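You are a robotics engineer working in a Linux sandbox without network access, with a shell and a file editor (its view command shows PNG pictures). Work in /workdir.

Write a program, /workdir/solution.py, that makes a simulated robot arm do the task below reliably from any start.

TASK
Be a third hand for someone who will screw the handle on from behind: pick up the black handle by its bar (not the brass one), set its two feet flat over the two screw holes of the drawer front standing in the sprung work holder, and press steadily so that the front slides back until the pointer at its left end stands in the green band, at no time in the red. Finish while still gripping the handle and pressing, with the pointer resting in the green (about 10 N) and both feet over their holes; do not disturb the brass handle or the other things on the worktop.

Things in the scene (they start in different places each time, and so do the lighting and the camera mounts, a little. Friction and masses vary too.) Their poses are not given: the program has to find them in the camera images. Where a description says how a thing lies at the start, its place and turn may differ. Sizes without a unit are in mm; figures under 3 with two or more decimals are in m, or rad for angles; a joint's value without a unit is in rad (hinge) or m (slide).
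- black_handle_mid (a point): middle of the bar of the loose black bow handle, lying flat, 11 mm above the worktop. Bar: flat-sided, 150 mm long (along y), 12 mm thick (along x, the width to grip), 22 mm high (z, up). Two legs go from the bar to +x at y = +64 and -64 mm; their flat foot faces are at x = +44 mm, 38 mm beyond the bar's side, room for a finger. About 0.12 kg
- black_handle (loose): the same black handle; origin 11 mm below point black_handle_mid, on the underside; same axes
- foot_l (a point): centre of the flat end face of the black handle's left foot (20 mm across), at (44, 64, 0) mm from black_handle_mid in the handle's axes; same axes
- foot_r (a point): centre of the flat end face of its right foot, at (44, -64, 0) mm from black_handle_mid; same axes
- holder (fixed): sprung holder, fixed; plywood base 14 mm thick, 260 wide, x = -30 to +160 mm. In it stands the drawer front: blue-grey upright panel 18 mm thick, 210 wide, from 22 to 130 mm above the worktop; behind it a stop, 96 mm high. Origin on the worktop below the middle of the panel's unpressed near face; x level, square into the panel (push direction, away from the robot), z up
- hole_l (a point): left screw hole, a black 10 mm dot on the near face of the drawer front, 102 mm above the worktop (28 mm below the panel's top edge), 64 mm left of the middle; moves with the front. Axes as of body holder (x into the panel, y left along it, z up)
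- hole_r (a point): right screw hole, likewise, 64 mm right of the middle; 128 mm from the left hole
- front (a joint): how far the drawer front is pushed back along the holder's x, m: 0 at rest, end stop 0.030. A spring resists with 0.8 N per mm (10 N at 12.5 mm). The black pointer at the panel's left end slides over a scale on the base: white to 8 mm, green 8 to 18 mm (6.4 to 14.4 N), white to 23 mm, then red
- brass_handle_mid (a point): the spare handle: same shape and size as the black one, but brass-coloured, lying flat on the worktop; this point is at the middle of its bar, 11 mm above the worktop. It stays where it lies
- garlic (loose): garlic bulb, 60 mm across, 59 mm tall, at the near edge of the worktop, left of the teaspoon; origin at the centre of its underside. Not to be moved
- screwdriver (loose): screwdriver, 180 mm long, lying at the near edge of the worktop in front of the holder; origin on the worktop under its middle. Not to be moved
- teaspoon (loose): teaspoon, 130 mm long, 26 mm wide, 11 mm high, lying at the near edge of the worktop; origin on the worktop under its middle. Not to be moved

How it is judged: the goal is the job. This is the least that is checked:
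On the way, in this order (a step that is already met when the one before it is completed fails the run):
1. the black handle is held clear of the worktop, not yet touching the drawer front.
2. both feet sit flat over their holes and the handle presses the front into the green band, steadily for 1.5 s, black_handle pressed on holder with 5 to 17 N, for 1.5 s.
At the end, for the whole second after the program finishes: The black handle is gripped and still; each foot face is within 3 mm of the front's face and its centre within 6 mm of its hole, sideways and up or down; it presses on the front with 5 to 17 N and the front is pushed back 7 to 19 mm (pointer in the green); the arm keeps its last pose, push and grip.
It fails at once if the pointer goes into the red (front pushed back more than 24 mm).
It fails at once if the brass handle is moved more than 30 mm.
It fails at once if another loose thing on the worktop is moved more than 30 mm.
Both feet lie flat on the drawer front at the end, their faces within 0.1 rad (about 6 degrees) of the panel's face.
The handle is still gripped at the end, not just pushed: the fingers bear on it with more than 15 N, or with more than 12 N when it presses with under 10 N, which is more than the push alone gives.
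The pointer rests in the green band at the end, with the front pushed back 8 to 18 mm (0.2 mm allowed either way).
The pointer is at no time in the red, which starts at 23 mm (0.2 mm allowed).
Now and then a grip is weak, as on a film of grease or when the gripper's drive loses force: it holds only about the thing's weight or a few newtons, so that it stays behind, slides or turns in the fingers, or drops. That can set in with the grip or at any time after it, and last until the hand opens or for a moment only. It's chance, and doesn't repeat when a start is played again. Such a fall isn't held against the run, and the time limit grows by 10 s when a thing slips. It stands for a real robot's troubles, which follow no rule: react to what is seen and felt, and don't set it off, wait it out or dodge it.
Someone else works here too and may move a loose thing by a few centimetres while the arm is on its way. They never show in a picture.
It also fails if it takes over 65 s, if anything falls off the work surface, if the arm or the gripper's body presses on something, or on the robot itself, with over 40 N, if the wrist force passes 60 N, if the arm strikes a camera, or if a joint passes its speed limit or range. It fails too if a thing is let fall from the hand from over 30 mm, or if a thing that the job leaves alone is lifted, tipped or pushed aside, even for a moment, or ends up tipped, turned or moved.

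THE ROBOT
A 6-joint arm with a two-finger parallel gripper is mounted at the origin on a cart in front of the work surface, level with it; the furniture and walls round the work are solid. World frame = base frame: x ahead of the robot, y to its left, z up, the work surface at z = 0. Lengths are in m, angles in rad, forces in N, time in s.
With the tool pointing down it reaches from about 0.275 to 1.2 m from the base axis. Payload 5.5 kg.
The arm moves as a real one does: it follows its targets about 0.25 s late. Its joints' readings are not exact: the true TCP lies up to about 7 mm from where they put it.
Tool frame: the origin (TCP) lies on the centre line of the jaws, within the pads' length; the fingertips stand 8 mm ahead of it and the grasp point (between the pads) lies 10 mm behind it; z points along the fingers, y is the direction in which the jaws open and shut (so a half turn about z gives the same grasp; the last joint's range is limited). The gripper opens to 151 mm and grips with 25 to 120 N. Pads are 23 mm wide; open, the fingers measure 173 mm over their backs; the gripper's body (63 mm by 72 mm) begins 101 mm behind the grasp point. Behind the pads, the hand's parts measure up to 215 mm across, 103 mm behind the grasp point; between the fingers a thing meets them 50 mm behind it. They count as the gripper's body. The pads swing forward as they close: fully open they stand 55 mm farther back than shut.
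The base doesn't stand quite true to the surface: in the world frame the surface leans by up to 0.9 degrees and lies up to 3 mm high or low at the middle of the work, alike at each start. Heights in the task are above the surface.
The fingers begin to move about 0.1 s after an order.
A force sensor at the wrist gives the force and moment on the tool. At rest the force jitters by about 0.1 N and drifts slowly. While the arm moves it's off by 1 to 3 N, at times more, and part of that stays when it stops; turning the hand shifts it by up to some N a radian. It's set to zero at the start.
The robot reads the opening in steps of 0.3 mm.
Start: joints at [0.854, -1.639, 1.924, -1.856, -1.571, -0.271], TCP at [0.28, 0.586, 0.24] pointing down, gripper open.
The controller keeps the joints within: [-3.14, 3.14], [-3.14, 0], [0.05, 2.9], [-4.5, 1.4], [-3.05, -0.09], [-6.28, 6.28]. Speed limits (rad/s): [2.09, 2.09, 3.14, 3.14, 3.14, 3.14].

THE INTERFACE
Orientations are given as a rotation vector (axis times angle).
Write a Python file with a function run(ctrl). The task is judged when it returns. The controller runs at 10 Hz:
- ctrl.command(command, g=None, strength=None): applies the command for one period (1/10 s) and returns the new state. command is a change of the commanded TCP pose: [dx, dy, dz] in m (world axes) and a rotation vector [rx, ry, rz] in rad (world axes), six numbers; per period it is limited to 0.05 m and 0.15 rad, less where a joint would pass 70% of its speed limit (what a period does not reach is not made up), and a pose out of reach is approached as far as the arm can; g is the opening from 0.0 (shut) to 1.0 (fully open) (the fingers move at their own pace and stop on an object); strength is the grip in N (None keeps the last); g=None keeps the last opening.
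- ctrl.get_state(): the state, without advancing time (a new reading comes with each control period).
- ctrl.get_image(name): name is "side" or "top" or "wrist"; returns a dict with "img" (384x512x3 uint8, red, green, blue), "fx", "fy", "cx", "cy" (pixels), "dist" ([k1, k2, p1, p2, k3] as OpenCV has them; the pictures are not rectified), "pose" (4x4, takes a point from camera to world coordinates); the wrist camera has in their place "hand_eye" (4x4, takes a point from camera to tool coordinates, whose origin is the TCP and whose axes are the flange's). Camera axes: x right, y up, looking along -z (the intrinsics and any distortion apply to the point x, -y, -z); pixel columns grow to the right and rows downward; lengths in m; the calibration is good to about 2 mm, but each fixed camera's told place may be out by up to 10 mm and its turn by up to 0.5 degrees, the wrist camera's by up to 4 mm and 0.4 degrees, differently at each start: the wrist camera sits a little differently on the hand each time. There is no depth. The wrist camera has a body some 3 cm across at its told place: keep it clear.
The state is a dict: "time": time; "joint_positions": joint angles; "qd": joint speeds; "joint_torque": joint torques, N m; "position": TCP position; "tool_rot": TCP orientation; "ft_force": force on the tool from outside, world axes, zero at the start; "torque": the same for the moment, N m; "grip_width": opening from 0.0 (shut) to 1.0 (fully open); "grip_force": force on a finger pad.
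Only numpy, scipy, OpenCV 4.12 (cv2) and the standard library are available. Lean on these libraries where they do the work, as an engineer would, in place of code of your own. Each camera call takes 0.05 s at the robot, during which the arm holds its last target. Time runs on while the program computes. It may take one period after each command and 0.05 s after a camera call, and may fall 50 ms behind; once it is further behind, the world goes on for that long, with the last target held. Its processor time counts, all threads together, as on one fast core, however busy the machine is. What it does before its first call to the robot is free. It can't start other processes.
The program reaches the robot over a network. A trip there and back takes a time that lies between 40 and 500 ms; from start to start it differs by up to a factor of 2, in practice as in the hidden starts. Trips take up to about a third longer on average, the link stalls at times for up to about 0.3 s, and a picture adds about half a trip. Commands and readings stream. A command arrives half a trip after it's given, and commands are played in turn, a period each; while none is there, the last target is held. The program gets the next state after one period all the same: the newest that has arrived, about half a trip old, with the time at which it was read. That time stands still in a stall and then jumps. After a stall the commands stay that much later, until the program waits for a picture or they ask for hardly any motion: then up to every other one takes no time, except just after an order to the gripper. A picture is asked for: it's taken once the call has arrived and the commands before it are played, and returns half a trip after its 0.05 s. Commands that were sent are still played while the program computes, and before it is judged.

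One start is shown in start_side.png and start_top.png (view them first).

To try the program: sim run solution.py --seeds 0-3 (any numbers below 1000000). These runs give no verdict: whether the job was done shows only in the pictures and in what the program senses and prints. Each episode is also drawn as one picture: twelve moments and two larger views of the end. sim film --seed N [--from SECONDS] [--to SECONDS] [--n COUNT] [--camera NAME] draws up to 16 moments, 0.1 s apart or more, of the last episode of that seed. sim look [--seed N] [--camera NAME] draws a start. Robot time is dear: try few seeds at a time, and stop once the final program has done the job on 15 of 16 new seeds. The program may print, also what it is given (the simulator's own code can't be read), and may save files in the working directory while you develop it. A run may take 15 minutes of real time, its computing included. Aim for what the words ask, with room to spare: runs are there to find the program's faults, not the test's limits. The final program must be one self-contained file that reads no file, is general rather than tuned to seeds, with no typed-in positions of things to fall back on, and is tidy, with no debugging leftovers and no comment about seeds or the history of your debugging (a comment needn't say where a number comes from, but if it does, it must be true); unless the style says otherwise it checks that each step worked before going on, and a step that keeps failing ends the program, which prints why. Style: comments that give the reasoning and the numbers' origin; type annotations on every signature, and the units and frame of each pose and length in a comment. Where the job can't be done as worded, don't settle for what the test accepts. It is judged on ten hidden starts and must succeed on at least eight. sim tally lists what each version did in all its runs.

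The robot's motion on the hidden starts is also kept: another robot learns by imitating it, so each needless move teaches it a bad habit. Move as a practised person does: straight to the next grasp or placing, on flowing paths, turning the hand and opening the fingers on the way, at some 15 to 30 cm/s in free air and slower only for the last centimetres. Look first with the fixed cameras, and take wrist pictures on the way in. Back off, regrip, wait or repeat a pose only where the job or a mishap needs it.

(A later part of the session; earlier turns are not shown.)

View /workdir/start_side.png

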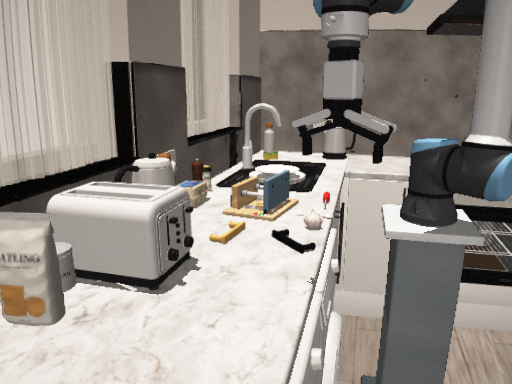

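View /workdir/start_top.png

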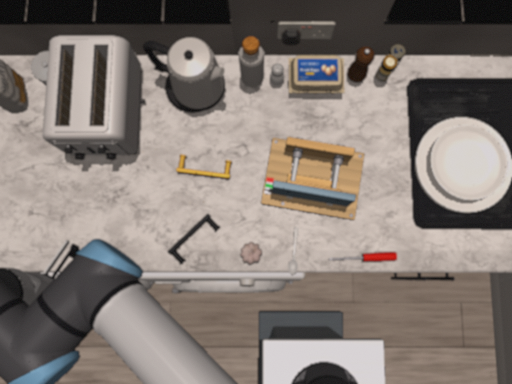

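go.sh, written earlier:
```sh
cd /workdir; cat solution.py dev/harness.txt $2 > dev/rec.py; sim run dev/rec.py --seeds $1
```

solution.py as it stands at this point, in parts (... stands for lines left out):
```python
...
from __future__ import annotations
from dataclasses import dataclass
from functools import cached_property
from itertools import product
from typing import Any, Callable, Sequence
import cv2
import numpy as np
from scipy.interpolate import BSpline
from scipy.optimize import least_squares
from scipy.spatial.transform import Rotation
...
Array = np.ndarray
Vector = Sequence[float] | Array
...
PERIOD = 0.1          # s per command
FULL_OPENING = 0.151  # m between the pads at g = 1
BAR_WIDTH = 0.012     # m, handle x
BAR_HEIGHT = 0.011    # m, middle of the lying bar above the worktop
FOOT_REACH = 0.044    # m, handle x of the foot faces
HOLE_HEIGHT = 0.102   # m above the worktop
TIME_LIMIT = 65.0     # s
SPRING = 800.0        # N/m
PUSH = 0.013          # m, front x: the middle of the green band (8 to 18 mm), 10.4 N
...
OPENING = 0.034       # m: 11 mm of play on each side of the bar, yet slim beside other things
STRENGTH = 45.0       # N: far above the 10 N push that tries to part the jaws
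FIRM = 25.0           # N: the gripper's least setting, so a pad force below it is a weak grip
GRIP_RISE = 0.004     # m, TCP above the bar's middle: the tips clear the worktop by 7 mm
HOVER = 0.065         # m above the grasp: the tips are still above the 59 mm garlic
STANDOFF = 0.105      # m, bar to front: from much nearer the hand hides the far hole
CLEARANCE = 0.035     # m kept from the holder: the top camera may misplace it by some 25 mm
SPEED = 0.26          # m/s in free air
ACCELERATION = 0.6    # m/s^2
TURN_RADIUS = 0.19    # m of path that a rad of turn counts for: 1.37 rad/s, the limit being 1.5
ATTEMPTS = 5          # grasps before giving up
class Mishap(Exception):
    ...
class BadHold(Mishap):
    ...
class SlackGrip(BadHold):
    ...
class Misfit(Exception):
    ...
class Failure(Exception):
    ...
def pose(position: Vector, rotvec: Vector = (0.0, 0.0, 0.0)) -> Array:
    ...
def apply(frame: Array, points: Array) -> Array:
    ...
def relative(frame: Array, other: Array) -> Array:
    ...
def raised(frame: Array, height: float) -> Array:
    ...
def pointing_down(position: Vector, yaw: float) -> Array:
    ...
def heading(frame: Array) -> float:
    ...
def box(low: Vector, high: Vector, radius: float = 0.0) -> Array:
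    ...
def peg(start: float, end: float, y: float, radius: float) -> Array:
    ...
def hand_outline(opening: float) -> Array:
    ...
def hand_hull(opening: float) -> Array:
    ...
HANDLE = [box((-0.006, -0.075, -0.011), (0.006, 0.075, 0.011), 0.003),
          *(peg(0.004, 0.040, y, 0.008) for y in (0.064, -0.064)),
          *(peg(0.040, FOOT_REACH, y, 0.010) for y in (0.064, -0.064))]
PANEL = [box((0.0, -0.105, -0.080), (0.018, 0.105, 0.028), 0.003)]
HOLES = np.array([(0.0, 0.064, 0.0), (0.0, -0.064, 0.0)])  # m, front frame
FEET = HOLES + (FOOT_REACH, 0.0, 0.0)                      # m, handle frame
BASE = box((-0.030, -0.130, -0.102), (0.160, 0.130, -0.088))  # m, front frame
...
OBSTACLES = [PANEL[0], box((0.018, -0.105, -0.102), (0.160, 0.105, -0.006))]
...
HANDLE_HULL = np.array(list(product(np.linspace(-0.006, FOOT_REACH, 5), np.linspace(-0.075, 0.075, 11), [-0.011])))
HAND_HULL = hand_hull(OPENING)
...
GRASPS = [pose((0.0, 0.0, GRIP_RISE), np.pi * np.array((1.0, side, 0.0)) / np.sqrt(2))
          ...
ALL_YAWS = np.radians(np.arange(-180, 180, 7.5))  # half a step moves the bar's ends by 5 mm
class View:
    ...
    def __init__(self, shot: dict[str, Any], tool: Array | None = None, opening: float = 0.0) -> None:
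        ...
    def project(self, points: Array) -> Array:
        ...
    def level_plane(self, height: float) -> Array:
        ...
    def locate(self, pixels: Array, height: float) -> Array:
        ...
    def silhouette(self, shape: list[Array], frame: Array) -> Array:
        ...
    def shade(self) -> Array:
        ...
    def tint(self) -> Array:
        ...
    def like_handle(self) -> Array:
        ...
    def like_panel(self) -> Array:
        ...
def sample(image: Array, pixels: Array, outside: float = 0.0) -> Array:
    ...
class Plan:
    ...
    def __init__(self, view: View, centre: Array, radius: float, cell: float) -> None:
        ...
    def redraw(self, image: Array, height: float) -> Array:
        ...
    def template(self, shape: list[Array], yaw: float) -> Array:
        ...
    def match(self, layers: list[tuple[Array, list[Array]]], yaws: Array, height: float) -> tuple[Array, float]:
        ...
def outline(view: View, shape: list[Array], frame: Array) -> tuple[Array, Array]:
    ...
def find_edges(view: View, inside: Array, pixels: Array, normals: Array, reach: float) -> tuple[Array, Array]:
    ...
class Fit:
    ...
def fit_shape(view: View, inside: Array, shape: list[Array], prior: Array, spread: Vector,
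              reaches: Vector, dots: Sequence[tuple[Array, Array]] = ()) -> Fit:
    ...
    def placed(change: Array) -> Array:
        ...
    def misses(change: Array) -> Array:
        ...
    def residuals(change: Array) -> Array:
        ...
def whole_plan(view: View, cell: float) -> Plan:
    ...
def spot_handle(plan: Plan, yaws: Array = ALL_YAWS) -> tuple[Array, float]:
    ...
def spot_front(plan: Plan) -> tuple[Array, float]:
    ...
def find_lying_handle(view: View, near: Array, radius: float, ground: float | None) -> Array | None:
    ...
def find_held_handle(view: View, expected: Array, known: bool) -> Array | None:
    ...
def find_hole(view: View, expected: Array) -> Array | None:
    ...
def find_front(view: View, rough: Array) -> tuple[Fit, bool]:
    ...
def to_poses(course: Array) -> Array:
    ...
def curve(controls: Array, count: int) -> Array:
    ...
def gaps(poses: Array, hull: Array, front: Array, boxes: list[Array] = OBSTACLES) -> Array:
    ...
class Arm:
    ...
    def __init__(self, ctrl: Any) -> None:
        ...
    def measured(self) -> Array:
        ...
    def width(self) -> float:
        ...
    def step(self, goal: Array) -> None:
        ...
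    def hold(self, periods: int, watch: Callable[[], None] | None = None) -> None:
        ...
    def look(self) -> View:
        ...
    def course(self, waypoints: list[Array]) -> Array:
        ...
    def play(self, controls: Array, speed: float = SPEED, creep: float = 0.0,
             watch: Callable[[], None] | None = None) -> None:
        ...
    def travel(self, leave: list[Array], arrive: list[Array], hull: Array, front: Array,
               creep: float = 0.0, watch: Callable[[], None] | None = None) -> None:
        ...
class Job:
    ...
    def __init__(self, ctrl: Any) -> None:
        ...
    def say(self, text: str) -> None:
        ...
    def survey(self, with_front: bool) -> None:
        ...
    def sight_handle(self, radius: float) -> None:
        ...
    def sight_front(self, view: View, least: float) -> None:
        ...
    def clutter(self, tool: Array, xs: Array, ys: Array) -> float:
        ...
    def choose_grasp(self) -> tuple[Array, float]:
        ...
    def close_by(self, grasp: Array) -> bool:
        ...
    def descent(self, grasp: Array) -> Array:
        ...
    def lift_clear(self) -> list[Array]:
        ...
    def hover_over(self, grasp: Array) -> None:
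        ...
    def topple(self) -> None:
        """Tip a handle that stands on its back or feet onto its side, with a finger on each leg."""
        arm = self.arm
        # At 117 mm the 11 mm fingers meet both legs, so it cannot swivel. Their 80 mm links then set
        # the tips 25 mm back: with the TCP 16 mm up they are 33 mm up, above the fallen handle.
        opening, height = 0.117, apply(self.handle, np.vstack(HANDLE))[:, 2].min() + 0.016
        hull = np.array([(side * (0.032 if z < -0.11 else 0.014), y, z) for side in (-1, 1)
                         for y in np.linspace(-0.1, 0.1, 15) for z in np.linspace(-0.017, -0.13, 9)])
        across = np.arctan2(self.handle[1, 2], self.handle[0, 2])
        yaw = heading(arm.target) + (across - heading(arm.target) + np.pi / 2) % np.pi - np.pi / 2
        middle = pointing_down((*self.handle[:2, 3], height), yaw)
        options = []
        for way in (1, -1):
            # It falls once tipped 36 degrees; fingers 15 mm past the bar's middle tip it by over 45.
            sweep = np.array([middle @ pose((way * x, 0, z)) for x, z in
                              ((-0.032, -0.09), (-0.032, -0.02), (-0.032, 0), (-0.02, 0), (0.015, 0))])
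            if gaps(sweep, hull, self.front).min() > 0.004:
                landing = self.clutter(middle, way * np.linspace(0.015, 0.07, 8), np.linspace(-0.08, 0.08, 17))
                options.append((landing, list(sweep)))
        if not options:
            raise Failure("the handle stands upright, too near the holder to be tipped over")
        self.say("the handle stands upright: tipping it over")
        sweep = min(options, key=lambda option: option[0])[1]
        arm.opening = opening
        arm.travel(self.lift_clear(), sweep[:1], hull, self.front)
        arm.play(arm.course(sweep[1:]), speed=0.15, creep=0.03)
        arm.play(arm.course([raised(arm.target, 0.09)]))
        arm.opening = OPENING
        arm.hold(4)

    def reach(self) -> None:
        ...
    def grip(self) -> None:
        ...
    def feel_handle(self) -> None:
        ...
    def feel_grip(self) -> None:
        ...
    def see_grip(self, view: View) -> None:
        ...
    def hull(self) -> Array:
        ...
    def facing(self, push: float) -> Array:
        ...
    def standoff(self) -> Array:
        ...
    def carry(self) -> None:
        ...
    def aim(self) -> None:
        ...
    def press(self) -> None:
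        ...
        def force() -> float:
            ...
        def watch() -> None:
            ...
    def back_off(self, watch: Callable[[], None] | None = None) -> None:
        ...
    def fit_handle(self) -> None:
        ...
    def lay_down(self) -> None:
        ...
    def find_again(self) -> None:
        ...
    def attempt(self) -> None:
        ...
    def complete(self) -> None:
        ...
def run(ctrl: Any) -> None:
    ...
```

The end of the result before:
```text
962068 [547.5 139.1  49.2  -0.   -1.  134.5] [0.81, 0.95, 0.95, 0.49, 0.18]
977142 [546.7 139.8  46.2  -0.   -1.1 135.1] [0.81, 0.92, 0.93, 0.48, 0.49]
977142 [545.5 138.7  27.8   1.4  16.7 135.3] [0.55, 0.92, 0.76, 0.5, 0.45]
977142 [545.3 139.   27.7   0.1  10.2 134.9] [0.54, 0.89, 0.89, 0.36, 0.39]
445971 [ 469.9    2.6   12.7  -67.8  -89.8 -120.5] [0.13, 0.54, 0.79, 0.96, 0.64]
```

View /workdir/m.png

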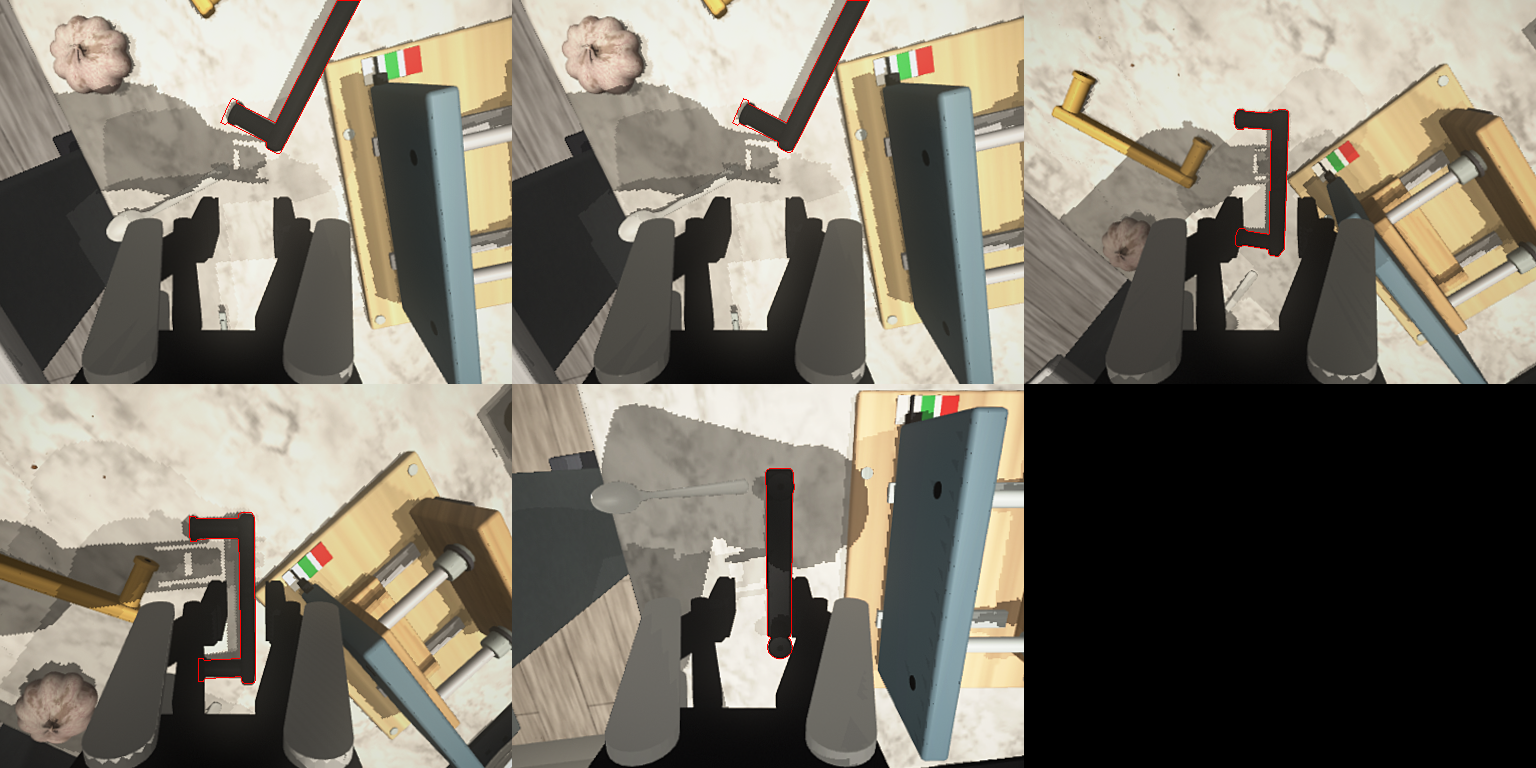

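```bash
cd /workdir/dev; bash go.sh 13 dev/inj_C.txt; cd ..; sim film --seed 13 --from 9.5 --to 17 --n 12 --camera wrist
```

```text
seed 13: ran (10.97 s, 0.55 s of it while the program computed)
  peaks (forces smoothed over 0.04 s; joint_speed as a share of its limit): {'wrist_N': 18.17, 'joint_speed': 0.35}; upsets: ['black_handle was moved 32 mm at 1.9 s']
  printed:
    log 177356
        0.5 spot_handle [546.6, 306.3, 11.0, 0.0, 0.0, 37.5] 0 0.62
        0.6 spot_front [562.5, -2.2, 101.9, 0.0, -0.0, -8.2] 0 0.75
        3.0 find_lying_handle [551.7, 268.2, 16.0, -0.0, 0.8, 39.9]
        4.7 find_held_handle [-0.2, 2.1, 4.7, 179.8, -0.3, 90.1]
        7.0 find_held_handle [-0.3, 2.2, 4.7, 179.8, -0.3, 90.1]
        7.0 find_front [558.5, -8.9, 109.5, 0.1, -0.0, -8.4] 0.96 1
      8.1 s  the grip has lost its force: backing off
      8.2 s  the handle has slipped out of the fingers
        9.6 find_lying_handle [470.0, 2.7, 12.5, 14.8, -89.9, 156.6]
      9.5 s  the handle stands upright: tipping it over
      9.5 s  stopped: there is no clear way round the holder
seed 13 drawn, picture: /workdir/pics/film_26_13.png
1 run
picture: /workdir/pics/part_0_13.png
```

```bash
cd /workdir; python3 - <<'E'
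s=open('solution.py').read()
a='''        arm.opening = opening
        arm.travel(self.lift_clear(), sweep[:1], hull, self.front)
'''
assert a in s
s=s.replace(a,'''        arm.travel(self.lift_clear(), sweep[:1], HAND_HULL, self.front)
        arm.opening = opening  # only now: opened wide, the hand has no room to turn by the holder
''')
open('solution.py','w').write(s)
E
bash dev/go.sh 13 dev/inj_C.txt; sim film --seed 13 --from 9.5 --to 18 --n 12 --camera wrist
```

```text
seed 13: ran (26.17 s, 0.89 s of it while the program computed)
  peaks (forces smoothed over 0.04 s; joint_speed as a share of its limit): {'wrist_N': 18.07, 'joint_speed': 0.43}; upsets: ['black_handle was moved 32 mm at 1.9 s']
  printed:
    log 693271
        0.5 spot_handle [546.6, 306.3, 11.0, 0.0, 0.0, 37.5] 0 0.62
        0.6 spot_front [562.5, -2.2, 101.9, 0.0, -0.0, -8.2] 0 0.75
        3.0 find_lying_handle [551.8, 268.1, 15.9, 0.0, 0.8, 40.0]
        4.7 find_held_handle [-0.2, 2.1, 4.6, 179.8, -0.3, 90.0]
        7.0 find_held_handle [-0.2, 2.2, 4.6, 179.8, -0.3, 90.1]
        7.1 find_front [558.5, -9.0, 109.5, 0.0, -0.0, -8.5] 0.96 1
      8.2 s  the grip has lost its force: backing off
      8.3 s  the handle has slipped out of the fingers
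        9.7 find_lying_handle [470.2, 2.4, 12.7, -21.0, -89.9, -167.2]
      9.6 s  the handle stands upright: tipping it over
        14.7 find_lying_handle [451.1, 3.0, 18.5, 0.1, -6.5, 170.8]
        16.6 find_lying_handle [453.8, 5.2, 18.7, 0.7, -2.3, 171.2]
        18.1 find_held_handle [0.0, 2.2, 4.6, 178.9, 0.2, -89.7]
        21.5 find_held_handle [0.2, 2.1, 4.8, 179.0, 0.3, -89.7]
        21.6 find_front [553.9, -8.5, 109.3, -0.4, 0.2, -8.6] 1.0 1
        24.8 find_held_handle [0.2, 2.3, 4.7, 179.0, 0.3, -89.7]
     24.8 s  front back 13.0 mm with 10.1 N, feet off by [0.3 0.7 0.5] mm
     24.8 s  done: the handle is held on the holes with the pointer in the green
seed 13 drawn, picture: /workdir/pics/film_27_13.png
1 run
picture: /workdir/pics/part_1_13.png
```

View /workdir/pics/part_1_13.png

```bash
cd /workdir; cat solution.py; awk 'length>115' solution.py | wc -l
```

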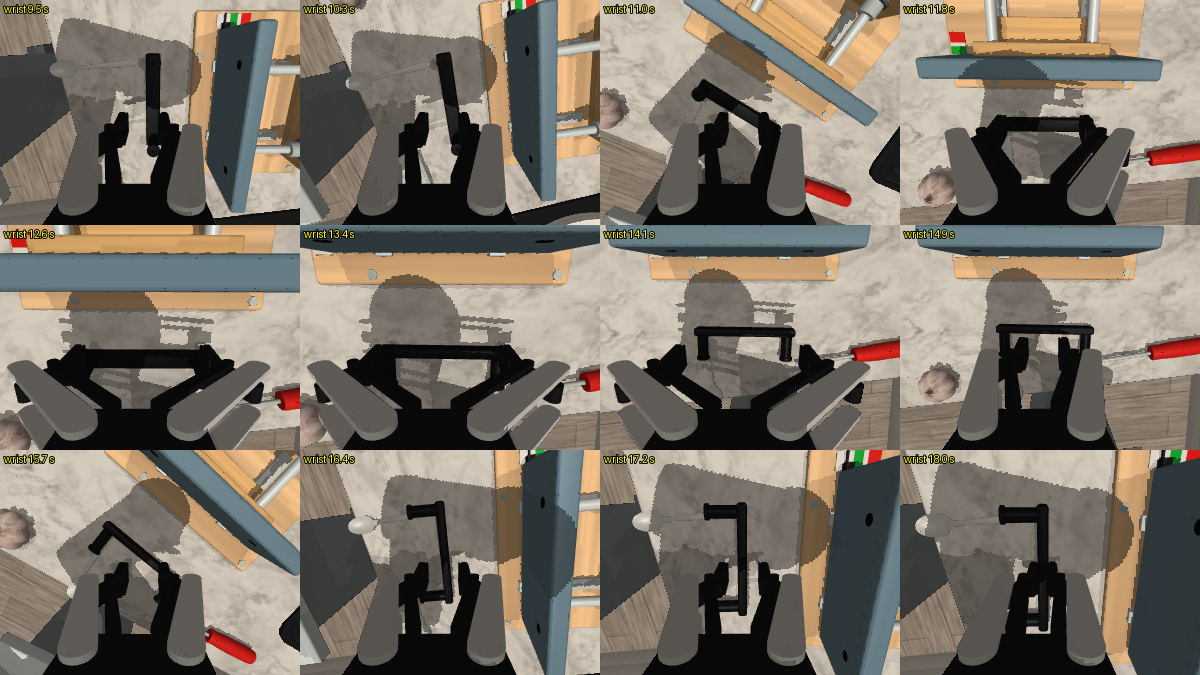

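```text
"""Pick up the black handle and press its feet over the holes of the sprung drawer front.

The top camera finds handle and holder roughly. The wrist camera then measures the handle in the
fingers and the holes in the front. Both are seen by one camera with the hand turned alike, so the
errors of the camera's mount and of the joints' readings drop out of their difference.

Lengths are in m, angles in rad, forces in N. A pose is a 4x4 matrix that takes points from the
thing's own frame to the world (base) frame, unless its comment names another frame. The frames:
  tool:   origin at the TCP, z along the fingers, y across the jaws, wrist camera on the +x side
  handle: origin in the middle of the bar, x along the legs, y along the bar, z up
  front:  origin on the unpressed near face midway between the holes, x into the panel, z up
"""
from __future__ import annotations

from dataclasses import dataclass
from functools import cached_property
from itertools import product
from typing import Any, Callable, Sequence

import cv2
import numpy as np
from scipy.interpolate import BSpline
from scipy.optimize import least_squares
from scipy.spatial.transform import Rotation

cv2.setNumThreads(1)  # all threads count as one core, so more would only add overhead

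Array = np.ndarray
Vector = Sequence[float] | Array

# From the task's description.
PERIOD = 0.1          # s per command
FULL_OPENING = 0.151  # m between the pads at g = 1
BAR_WIDTH = 0.012     # m, handle x
BAR_HEIGHT = 0.011    # m, middle of the lying bar above the worktop
FOOT_REACH = 0.044    # m, handle x of the foot faces
HOLE_HEIGHT = 0.102   # m above the worktop
TIME_LIMIT = 65.0     # s
SPRING = 800.0        # N/m
PUSH = 0.013          # m, front x: the middle of the green band (8 to 18 mm), 10.4 N

# Choices.
OPENING = 0.034       # m: 11 mm of play on each side of the bar, yet slim beside other things
STRENGTH = 45.0       # N: far above the 10 N push that tries to part the jaws
FIRM = 25.0           # N: the gripper's least setting, so a pad force below it is a weak grip
GRIP_RISE = 0.004     # m, TCP above the bar's middle: the tips clear the worktop by 7 mm
HOVER = 0.065         # m above the grasp: the tips are still above the 59 mm garlic
STANDOFF = 0.105      # m, bar to front: from much nearer the hand hides the far hole
CLEARANCE = 0.035     # m kept from the holder: the top camera may misplace it by some 25 mm
SPEED = 0.26          # m/s in free air
ACCELERATION = 0.6    # m/s^2
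TURN_RADIUS = 0.19    # m of path that a rad of turn counts for: 1.37 rad/s, the limit being 1.5
ATTEMPTS = 5          # grasps before giving up


class Mishap(Exception):
    """A step went wrong in a way that a fresh grasp may cure."""


class BadHold(Mishap):
    """The handle is still between the fingers, but not held well enough to go on."""


class SlackGrip(BadHold):
    """The fingers no longer squeeze."""


class Misfit(Exception):
    """The press went wrong in a way that aiming again may cure."""


class Failure(Exception):
    """The job cannot go on."""


# ---------------------------------------------------------------- geometry

def pose(position: Vector, rotvec: Vector = (0.0, 0.0, 0.0)) -> Array:
    """Pose from a position (m) and a rotation vector (rad), both in the parent frame."""
    matrix = np.eye(4)
    matrix[:3, :3] = cv2.Rodrigues(np.asarray(rotvec, float))[0]
    matrix[:3, 3] = position
    return matrix


def apply(frame: Array, points: Array) -> Array:
    """Take points (m) from a frame to its parent."""
    return points @ frame[:3, :3].T + frame[:3, 3]


def relative(frame: Array, other: Array) -> Array:
    """The pose `other` as seen in `frame`; both are given in the same parent frame."""
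    return np.linalg.inv(frame) @ other


def raised(frame: Array, height: float) -> Array:
    """A pose moved up by `height` (m, world z)."""
    return pose((0.0, 0.0, height)) @ frame


def pointing_down(position: Vector, yaw: float) -> Array:
    """Tool pose at `position` (m, world), fingers down, its x axis at `yaw` (rad) about world z."""
    return pose(position, (0.0, 0.0, yaw)) @ pose((0.0, 0.0, 0.0), (np.pi, 0.0, 0.0))


def heading(frame: Array) -> float:
    """Direction of a pose's x axis about world z (rad)."""
    return float(np.arctan2(frame[1, 0], frame[0, 0]))


def box(low: Vector, high: Vector, radius: float = 0.0) -> Array:
    """Vertices of the box between two corners (m), its edges rounded by `radius` (m)."""
    corners = np.array(list(product(*zip(np.add(low, radius), np.subtract(high, radius)))))
    if not radius:
        return corners
    signs = np.array(list(product((-1, 1), repeat=3)))
    fan = np.array([d for d in product(range(3), repeat=3) if max(d) == 2], float)
    fan /= np.linalg.norm(fan, axis=1, keepdims=True)
    return (corners[:, None] + radius * signs[:, None] * fan).reshape(-1, 3)


def peg(start: float, end: float, y: float, radius: float) -> Array:
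    """Vertices of a cylinder along x, from `start` to `end`, with its axis at (y, 0); all in m."""
    angle = np.linspace(0.0, 2 * np.pi, 32, endpoint=False)
    ring = np.c_[y + radius * np.cos(angle), radius * np.sin(angle)]
    return np.vstack([np.insert(ring, 0, x, axis=1) for x in (start, end)])


def hand_outline(opening: float) -> Array:
    """Outline of the hand as the wrist camera sees it (m, tool frame) at an opening (m).

    Traced from wrist pictures on the plane of the pads' near edges, x = 12 mm.
    """
    pad = opening / 2
    half = np.array([(0.0, -0.124), (0.009, -0.124), (max(pad - 0.002, 0.011), -0.082),
                     (pad - 0.002, -0.080), (pad - 0.001, 0.004), (pad + 0.013, 0.004),
                     (pad + 0.013, -0.031), (pad + 0.039, -0.031), (pad + 0.039, -0.050),
                     (0.038, -0.150), (0.0, -0.150)])
    return np.insert(np.vstack([half, half[::-1] * (-1, 1)]), 0, 0.012, axis=1)


def hand_hull(opening: float) -> Array:
    """Points (m, tool frame), at most 15 mm apart, on the two broad sides of the hand at an opening (m)."""
    pad = opening / 2
    # Half widths from the outline above, then the 63 by 72 mm body, which starts at z = -111 mm.
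    depths = np.r_[np.linspace(0.008, -0.030, 4), np.linspace(-0.036, -0.140, 9)]
    widths = np.interp(-depths, (0.030, 0.036, 0.050, 0.140), (pad + 0.011, pad + 0.036, pad + 0.036, 0.036))
    return np.array([(side * (0.032 if z < -0.11 else 0.012), y, z) for z, width in zip(depths, widths)
                     for y in np.linspace(-width, width, 9) for side in (-1, 1)])


# Shapes as lists of convex parts (m, own frame). The sizes are the task's, except the rounding of
# the edges, the legs' radius and the feet's thickness, which were fitted to wrist pictures.
HANDLE = [box((-0.006, -0.075, -0.011), (0.006, 0.075, 0.011), 0.003),
          *(peg(0.004, 0.040, y, 0.008) for y in (0.064, -0.064)),
          *(peg(0.040, FOOT_REACH, y, 0.010) for y in (0.064, -0.064))]
PANEL = [box((0.0, -0.105, -0.080), (0.018, 0.105, 0.028), 0.003)]
HOLES = np.array([(0.0, 0.064, 0.0), (0.0, -0.064, 0.0)])  # m, front frame
FEET = HOLES + (FOOT_REACH, 0.0, 0.0)                      # m, handle frame
BASE = box((-0.030, -0.130, -0.102), (0.160, 0.130, -0.088))  # m, front frame
# What to keep clear of (m, front frame): the panel, and the springs and stop behind it.
OBSTACLES = [PANEL[0], box((0.018, -0.105, -0.102), (0.160, 0.105, -0.006))]
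# Points that stand for the handle (m, handle frame) and the open hand (m, tool frame) in that check.
HANDLE_HULL = np.array(list(product(np.linspace(-0.006, FOOT_REACH, 5), np.linspace(-0.075, 0.075, 11), [-0.011])))
HAND_HULL = hand_hull(OPENING)
# The two grasps, half a turn apart (tool pose in the handle frame): jaws across the bar.
GRASPS = [pose((0.0, 0.0, GRIP_RISE), np.pi * np.array((1.0, side, 0.0)) / np.sqrt(2))
          for side in (1, -1)]
ALL_YAWS = np.radians(np.arange(-180, 180, 7.5))  # half a step moves the bar's ends by 5 mm


# ---------------------------------------------------------------- pictures

class View:
    """An undistorted picture together with the place it was taken from."""

    def __init__(self, shot: dict[str, Any], tool: Array | None = None, opening: float = 0.0) -> None:
        """A wrist picture needs the tool's pose (world) and the opening (m) at that moment."""
        lens = np.array([(shot["fx"], 0, shot["cx"]), (0, shot["fy"], shot["cy"]), (0, 0, 1)])
        self.rgb = cv2.undistort(shot["img"], lens, np.asarray(shot["dist"])).astype(np.float32)
        self.value = np.maximum(np.maximum(self.rgb[..., 0], self.rgb[..., 1]), self.rgb[..., 2])
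        self.tool = tool
        camera = np.asarray(shot["pose"]) if tool is None else tool @ shot["hand_eye"]
        self.matrix = lens @ np.linalg.inv(camera @ np.diag((1.0, -1.0, -1.0, 1.0)))[:3]
        self.hidden = np.zeros(self.value.shape, np.uint8)  # 1 where the hand is in the way
        if tool is not None:
            cv2.fillPoly(self.hidden, [np.int32(self.project(apply(tool, hand_outline(opening))))], 1)

    def project(self, points: Array) -> Array:
        """Pixels (column, row) of points (m, world)."""
        rays = points @ self.matrix[:, :3].T + self.matrix[:, 3]
        return rays[..., :2] / rays[..., 2:]

    def level_plane(self, height: float) -> Array:
        """Homography from (x, y) on the level plane at `height` (m, world) to pixels."""
        return np.c_[self.matrix[:, :2], self.matrix[:, 2] * height + self.matrix[:, 3]]

    def locate(self, pixels: Array, height: float) -> Array:
        """World (x, y) in m at which the pixels' rays meet the level plane at `height` (m)."""
        return cv2.perspectiveTransform(np.float64(pixels)[None], np.linalg.inv(self.level_plane(height)))[0]

    def silhouette(self, shape: list[Array], frame: Array) -> Array:
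        """Mask of the pixels that a shape covers at the pose `frame` (world)."""
        mask = np.zeros_like(self.hidden)
        for part in shape:
            hull = cv2.convexHull(np.int32(16 * self.project(apply(frame, part))))
            cv2.fillConvexPoly(mask, hull, 1, shift=4)
        return mask

    @cached_property
    def shade(self) -> Array:
        """Brightness on a scale from the picture's blacks (0) to the lit worktop (1)."""
        black, white = np.percentile(self.value[8:-8:4, 8:-8:4], (3, 85))
        return np.float32((self.value - black) / (white - black))

    @cached_property
    def tint(self) -> Array:
        """Blue minus red as a share of their sum, the pale worktop being taken as neutral."""
        rgb = self.rgb[::4, ::4]
        paleness = rgb.min(axis=2)  # wood is as bright as the worktop, but not in every channel
        white = np.median(rgb[paleness >= np.percentile(paleness, 80)], axis=0)
        red, blue = self.rgb[..., 0] / white[0], self.rgb[..., 2] / white[2]
        return (blue - red) / (blue + red + 0.1)

    def like_handle(self) -> Array:
        """1 on black, 0 on the worktop, even in shadow (a shade of about 0.45), and on dark blue."""
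        dark = np.clip((0.45 - self.shade) / 0.33, 0, 1)
        return dark * np.clip((0.11 - cv2.blur(self.tint, (3, 3))) / 0.05, 0, 1)

    def like_panel(self) -> Array:
        """1 on blue-grey, and 0.65 on anything dark, since glare takes the tint off the shaded face."""
        blue, dark = np.clip((self.tint - 0.03) / 0.08, 0, 1), np.clip((0.45 - self.shade) / 0.18, 0, 1)
        return np.maximum(blue, 0.65 * dark)


def sample(image: Array, pixels: Array, outside: float = 0.0) -> Array:
    """Interpolated values of an image at pixels (column, row) held in the last axis."""
    grid = np.float32(pixels).reshape(len(pixels), -1, 2)
    values = cv2.remap(image, grid, None, cv2.INTER_LINEAR, borderValue=outside)
    return values.reshape(pixels.shape[:-1] + image.shape[2:])


class Plan:
    """A square patch of a picture redrawn as seen from straight above, for template matching."""

    def __init__(self, view: View, centre: Array, radius: float, cell: float) -> None:
        """`centre` is world (x, y); it, the half width `radius` and the `cell` size are in m."""
        self.view, self.cell, self.size = view, cell, int(2 * radius / cell)
        self.to_world = np.array([(cell, 0, centre[0] - radius), (0, cell, centre[1] - radius), (0, 0, 1)])

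    def redraw(self, image: Array, height: float) -> Array:
        """The image of things that lie at `height` (m, world z); 0 where nothing is seen."""
        return cv2.warpPerspective(np.float32(image * (1 - self.view.hidden)),
                                   self.view.level_plane(height) @ self.to_world,
                                   (self.size, self.size), flags=cv2.INTER_LINEAR | cv2.WARP_INVERSE_MAP)

    def template(self, shape: list[Array], yaw: float) -> Array:
        """Weights that give the mean on a shape's footprint, turned by `yaw`, less that round it."""
        half = int(max(np.linalg.norm(part[:, :2], axis=1).max() for part in shape) / self.cell) + 5
        inside = np.zeros((2 * half + 1, 2 * half + 1), np.uint8)
        turn = pose((0, 0, 0), (0, 0, yaw))
        for part in shape:
            cells = apply(turn, part)[:, :2] / self.cell + half
            cv2.fillConvexPoly(inside, cv2.convexHull(np.int32(16 * cells)), 1, shift=4)
        around = cv2.dilate(inside, np.ones((9, 9))) - cv2.dilate(inside, np.ones((3, 3)))
        return np.float32(inside / inside.sum() - around / around.sum())

    def match(self, layers: list[tuple[Array, list[Array]]], yaws: Array, height: float) -> tuple[Array, float]:
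        """Level pose (world, at `height` m) at which the shapes best match their layers; score to 1."""
        best, found = -np.inf, np.eye(4)
        for yaw in yaws:
            scores = sum(cv2.filter2D(layer, -1, self.template(shape, yaw), borderType=cv2.BORDER_CONSTANT)
                         for layer, shape in layers) / len(layers)
            _, score, _, cell = cv2.minMaxLoc(scores)
            if score > best:
                best, found = score, pose((*(self.to_world @ (*cell, 1))[:2], height), (0, 0, yaw))
        return found, best


def outline(view: View, shape: list[Array], frame: Array) -> tuple[Array, Array]:
    """Visible points on a shape's outline (m, own frame) and its outward normals in the picture."""
    points, normals = [], []
    for part in shape:
        pixels = view.project(apply(frame, part))
        ring = cv2.convexHull(np.float32(pixels), returnPoints=False).ravel()
        ring = np.r_[ring, ring[0]]
        sides = np.diff(pixels[ring], axis=0)
        lengths = np.linalg.norm(sides, axis=1)
        arc = np.r_[0.0, np.cumsum(lengths)]
        stops = np.arange(1.0, arc[-1], 2.0)  # a point every 2 px
        side = np.searchsorted(arc, stops) - 1
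        points.append(np.column_stack([np.interp(stops, arc, axis) for axis in part[ring].T]))
        normals.append(sides[side][:, ::-1] * (1, -1) / lengths[side, None])
    points, normals = np.vstack(points), np.vstack(normals)
< truncated lines 295-679 >
                        + 2 * rise + 0.2 * abs(slide) + 0.3 * (OPENING - opening))
                options.append((cost, way_in[0], opening))
                if cost < 0.002:
                    break
        if not options:
            if self.sighting is not None and self.close_by(middle):
                raise Failure("the handle lies where the fingers cannot get round its bar")
            return middle, OPENING  # only to hover over, for a better look
        return min(options, key=lambda option: option[0])[1:]

    def close_by(self, grasp: Array) -> bool:
        """Whether the hand is near enough to the tool pose `grasp` (world) to go down in one move."""
        offset = relative(grasp, self.arm.target)
        aside, height = np.linalg.norm(offset[:2, 3]), -offset[2, 3]
        turn = np.linalg.norm(cv2.Rodrigues(offset[:3, :3])[0])
        if height < 0.04:  # the fingers are beside the bar already
            return bool(aside < 0.007 and turn < 0.15)
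        return bool(aside < 0.04 and turn < 0.35 and height < 0.16)

    def descent(self, grasp: Array) -> Array:
        """Course from here into line with the tool pose `grasp` (world), and down onto it."""
        offset = relative(grasp, self.arm.target)[:3, 3]
        # The farther aside the hand is, the higher it comes into line, over whatever lies near.
        first = min(-offset[2], max(-offset[2] - 0.025, 0.04) + 0.6 * np.linalg.norm(offset[:2]))
        heights = (first, first - 0.02, 0.0) if -offset[2] > 0.04 else (0.0,)
        return self.arm.course([grasp @ pose((0, 0, -height)) for height in heights])

    def lift_clear(self) -> list[Array]:
        """The way out (tool poses, world) if the empty hand is down among the things."""
        target = self.arm.target
        return [target @ pose((0, 0, -HOVER))] if target[2, 3] < HOVER else []

    def hover_over(self, grasp: Array) -> None:
        """Go to a place in line with the tool pose `grasp` (world); higher up if the holder is near."""
        arm = self.arm
        hovers = np.array([grasp @ pose((0, 0, -height)) for height in np.linspace(HOVER, 0.15, 5)])
        hover = hovers[np.argmax(np.minimum(gaps(hovers, HAND_HULL, self.front), CLEARANCE))]
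        drop = arm.target[2, 3] - hover[2, 3]
        arrive = [raised(hover, drop / 2), hover] if drop > 0.04 else [hover]
        arm.travel(self.lift_clear(), arrive, HAND_HULL, self.front)
        arm.hold(1)

    def topple(self) -> None:
        """Tip a handle that stands on its back or feet onto its side, with a finger on each leg."""
        arm = self.arm
        # At 117 mm the 11 mm fingers meet both legs, so it cannot swivel. Their 80 mm links then set
        # the tips 25 mm back: with the TCP 16 mm up they are 33 mm up, above the fallen handle.
        opening, height = 0.117, apply(self.handle, np.vstack(HANDLE))[:, 2].min() + 0.016
        hull = np.array([(side * (0.032 if z < -0.11 else 0.014), y, z) for side in (-1, 1)
                         for y in np.linspace(-0.1, 0.1, 15) for z in np.linspace(-0.017, -0.13, 9)])
        across = np.arctan2(self.handle[1, 2], self.handle[0, 2])
        yaw = heading(arm.target) + (across - heading(arm.target) + np.pi / 2) % np.pi - np.pi / 2
        middle = pointing_down((*self.handle[:2, 3], height), yaw)
        options = []
        for way in (1, -1):
            # It falls once tipped 36 degrees; fingers 15 mm past the bar's middle tip it by over 45.
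            sweep = np.array([middle @ pose((way * x, 0, z)) for x, z in
                              ((-0.032, -0.09), (-0.032, -0.02), (-0.032, 0), (-0.02, 0), (0.015, 0))])
            if gaps(sweep, hull, self.front).min() > 0.004:
                landing = self.clutter(middle, way * np.linspace(0.015, 0.07, 8), np.linspace(-0.08, 0.08, 17))
                options.append((landing, list(sweep)))
        if not options:
            raise Failure("the handle stands upright, too near the holder to be tipped over")
        self.say("the handle stands upright: tipping it over")
        sweep = min(options, key=lambda option: option[0])[1]
        arm.travel(self.lift_clear(), sweep[:1], HAND_HULL, self.front)
        arm.opening = opening  # only now: opened wide, the hand has no room to turn by the holder
        arm.play(arm.course(sweep[1:]), speed=0.15, creep=0.03)
        arm.play(arm.course([raised(arm.target, 0.09)]))
        arm.opening = OPENING
        arm.hold(4)

    def reach(self) -> None:
        """Bring the open fingers round the bar, looking on the way in case it has been moved."""
        arm = self.arm
        for _ in range(5):
            if abs(self.handle[2, 0]) > 0.85:
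                self.topple()
            else:
                grasp, arm.opening = self.choose_grasp()
                course = self.descent(grasp)
                if (self.sighting is not None and self.close_by(grasp)
                        and gaps(to_poses(curve(course, 20)), hand_hull(arm.opening), self.front).min() > 0.002):
                    self.sighting = None
                    arm.play(course, speed=0.15, creep=0.004)
                    return
                self.hover_over(grasp)
            self.sight_handle(0.08)
            if self.sighting is None:
                raise Mishap("the handle is not where it was expected")
        raise Mishap("the hand does not come into line with the handle")

    def grip(self) -> None:
        """Close the fingers and measure how the handle lies in them."""
        arm = self.arm
        arm.hold(2)  # the arm trails by 0.25 s and must be down before the pads meet the bar
        if self.ground is None:
            self.ground = self.handle[2, 3] - BAR_HEIGHT
        arm.opening = 0.0
        # The pads swing forward as they tighten; easing up keeps them from jamming the bar down.
        arm.step(arm.target @ pose((0, 0, -0.001)))
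        arm.hold(3)
        view = arm.look()
        for _ in range(4):
            if arm.state["grip_force"] > FIRM:
                break
            arm.hold(1)
        if abs(arm.width() - BAR_WIDTH) > 0.003:
            raise Mishap(f"the fingers closed to {1000 * arm.width():.0f} mm, not on the bar")
        if arm.state["grip_force"] < FIRM:
            raise Mishap("the fingers do not grip firmly")
        held = find_held_handle(view, relative(view.tool, self.handle), known=False)
        if held is None or held[2, 3] > 0.015:  # less than 4 mm of the bar between the pads
            raise Mishap("the handle does not sit well in the fingers")
        self.picked, self.gripped, self.held, self.slack = arm.target, held, held, 0

    def feel_handle(self) -> None:
        """Check that the bar is still between the pads, and note where it is."""
        if self.arm.width() < BAR_WIDTH - 0.004:
            raise Mishap("the handle has slipped out of the fingers")
        self.handle = self.arm.measured() @ self.held

    def feel_grip(self) -> None:
        """Check that the handle is still gripped firmly."""
        self.feel_handle()
        self.slack = self.slack + 1 if self.arm.state["grip_force"] < FIRM else 0
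        if self.slack >= 4:
            raise SlackGrip("the grip has lost its force")

    def see_grip(self, view: View) -> None:
        """Measure the handle in the fingers again; a small shift is allowed for, a slide is not."""
        self.feel_grip()
        held = find_held_handle(view, self.held, known=True)
        if held is None:
            self.held = pose((0, 0, 0.012)) @ self.gripped  # the lowest it can be and still be held
            raise BadHold("the handle has turned in the fingers")
        self.held = held
        slide = np.linalg.norm(apply(held, FEET) - apply(self.gripped, FEET), axis=1).max()
        if slide > 0.003:  # twice the measurement's scatter
            raise BadHold(f"the handle has slid by {1000 * slide:.0f} mm in the fingers")

    def hull(self) -> Array:
        """Points (m, tool frame) that stand for the hand and the handle in it."""
        return np.vstack([hand_hull(BAR_WIDTH), apply(self.held, HANDLE_HULL)])

    def facing(self, push: float) -> Array:
        """Tool pose (world) with the feet in line with the holes, `push` m beyond the unpressed face."""
        return self.front @ pose((push - FOOT_REACH, 0, 0)) @ np.linalg.inv(self.held)

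    def standoff(self) -> Array:
        """Tool pose (world) from which both holes are seen; 12 mm of extra height widens the view."""
        centred = self.facing(FOOT_REACH - STANDOFF) @ pose((self.held[0, 3], 0, 0))
        return raised(centred, 0.012)

    def carry(self) -> None:
        """Lift the handle and swing it round in front of the panel."""
        arm = self.arm
        arm.travel([arm.target @ pose((0, 0, -0.11))], [self.standoff()], self.hull(), self.front,
                   watch=self.feel_grip)

    def aim(self) -> None:
        """Measure the holes and the handle in one wrist picture."""
        arm = self.arm
        for _ in range(3):
            arm.hold(3, self.feel_grip)  # the arm glides to within about 3 mm of its target
            view = arm.look()
            self.see_grip(view)
            self.sight_front(view, 0.5)
            if self.front_sure:
                return
            arm.play(arm.course([self.standoff()]), watch=self.feel_grip)
        raise Failure("the wrist camera does not show the front and its holes")

    def press(self) -> None:
        """Set the feet on the holes, hold the front in the green, and check both."""
        arm = self.arm
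        unloaded = np.array(arm.state["ft_force"])  # N, world: the sensor's offset and the weight

        def force() -> float:
            return float((unloaded - arm.state["ft_force"]) @ self.front[:3, 0])

        def watch() -> None:
            self.feel_grip()
            if force() > 16.0:  # the red starts at 18.4 N
                raise Misfit("the front resists more than its spring should")

        line = [self.facing(push) for push in (-0.03, -0.012, PUSH)]
        arm.play(arm.course(line), speed=0.12, creep=PUSH + 0.004, watch=watch)
        since = arm.state["time"]
        while arm.state["time"] < min(since + 1.9, TIME_LIMIT):  # 1.5 s, and 0.4 s to arrive
            arm.hold(1, watch)
            if self.slack:
                since = arm.state["time"]
        view = arm.look()
        self.see_grip(view)
        if self.slack:
            raise SlackGrip("the grip has lost its force")
        # The top of the panel is seen from straight above, which shows how far it has gone back.
        spread = (0.005, 0.005, 0.001, 0.002, 0.002, 0.005)
        panel = fit_shape(view, view.like_panel(), PANEL, self.front @ pose((PUSH, 0, 0)), spread, (12, 6, 3, 2))
        push = relative(self.front, panel.pose)[0, 3]
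        miss = np.abs(apply(relative(panel.pose, view.tool @ self.held), FEET) - HOLES).max(axis=0)
        self.say(f"front back {1000 * push:.1f} mm with {force():.1f} N, feet off by {np.round(1000 * miss, 1)} mm")
        # The task allows 5 mm either way, a gap of 3 mm and a miss of 6 mm; the force may be 3 N out.
        if panel.support < 0.5 or abs(push - PUSH) > 0.0035 or abs(force() - SPRING * push) > 4.5:
            raise Misfit("the front is not well inside the green")
        if miss[0] > 0.0025 or miss[1:].max() > 0.004:
            raise Misfit("the feet are not well on the holes")

    def back_off(self, watch: Callable[[], None] | None = None) -> None:
        """Draw the hand straight back from the front, if it is near it."""
        arm = self.arm
        depth, aside, height = relative(self.front, arm.target)[:3, 3]
        if -0.09 < depth < 0.0 and abs(aside) < 0.05 and abs(height) < 0.03:
            away = pose(self.front[:3, :3] @ (-STANDOFF - depth, 0, 0)) @ arm.target
            arm.play(arm.course([away]), speed=0.15, watch=watch)

    def fit_handle(self) -> None:
        """Aim and press until the feet are seen to sit on the holes."""
        for _ in range(3):
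            self.aim()  # also finds out whether a slack grip is still slack
            try:
                self.press()
                return
            except (Misfit, SlackGrip) as trouble:
                self.say(f"{trouble}: backing off")
                self.back_off(self.feel_handle)
        raise Failure("pressing went wrong three times")

    def lay_down(self) -> None:
        """Put a badly held handle back where it came from, to grip it afresh."""
        arm = self.arm
        self.back_off(self.feel_handle)
        # Stop 4 mm short, and as much more as it has sagged: arm and worktop are both stiff.
        down = raised(self.picked, 0.004 + max(self.held[2, 3] - self.gripped[2, 3], 0.0))
        above = raised(down, np.clip(arm.target[2, 3] - down[2, 3], 0.0, 0.11))
        arm.travel([], [above, down], self.hull(), self.front, creep=0.005, watch=self.feel_handle)
        arm.hold(3)
        self.handle = self.picked @ self.gripped

    def find_again(self) -> None:
        """Open the fingers and look for the handle: from here, from higher up, with the top camera."""
        arm = self.arm
        self.back_off()
        arm.opening = OPENING
        arm.hold(4)  # for the fingers to open and the handle to come to rest
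        self.sight_handle(0.12)
        if self.sighting is None:
            high = pointing_down((*self.handle[:2, 3], 0.20), heading(arm.target))
            arm.travel(self.lift_clear(), [high], HAND_HULL, self.front)
            arm.hold(2)
            self.sight_handle(0.2)
        if self.sighting is None:
            arm.travel([], [self.home], HAND_HULL, self.front)
            self.survey(with_front=False)

    def attempt(self) -> None:
        """One go at the job, from a handle that lies at a known place."""
        self.reach()
        self.grip()
        try:
            self.carry()
            self.fit_handle()
        except BadHold as trouble:
            self.say(f"{trouble}: laying it down")
            self.lay_down()
            raise Mishap("the handle needs a fresh grasp") from trouble

    def complete(self) -> None:
        """Do the job, grasping afresh after each mishap."""
        self.survey(with_front=True)
        for remaining in reversed(range(ATTEMPTS)):
            try:
                self.attempt()
                return
            except Mishap as mishap:
                self.say(str(mishap))
                if not remaining or self.arm.state["time"] > TIME_LIMIT - 10.0:  # a go takes 10 s
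                    raise Failure(f"out of tries or time; last of all {mishap}") from mishap
                self.find_again()


def run(ctrl: Any) -> None:
    """Entry point; on success it returns with the arm still gripping and pressing."""
    job = Job(ctrl)
    try:
        job.complete()
        job.say("done: the handle is held on the holes with the pointer in the green")
    except Failure as failure:
        job.say(f"stopped: {failure}")
1
```

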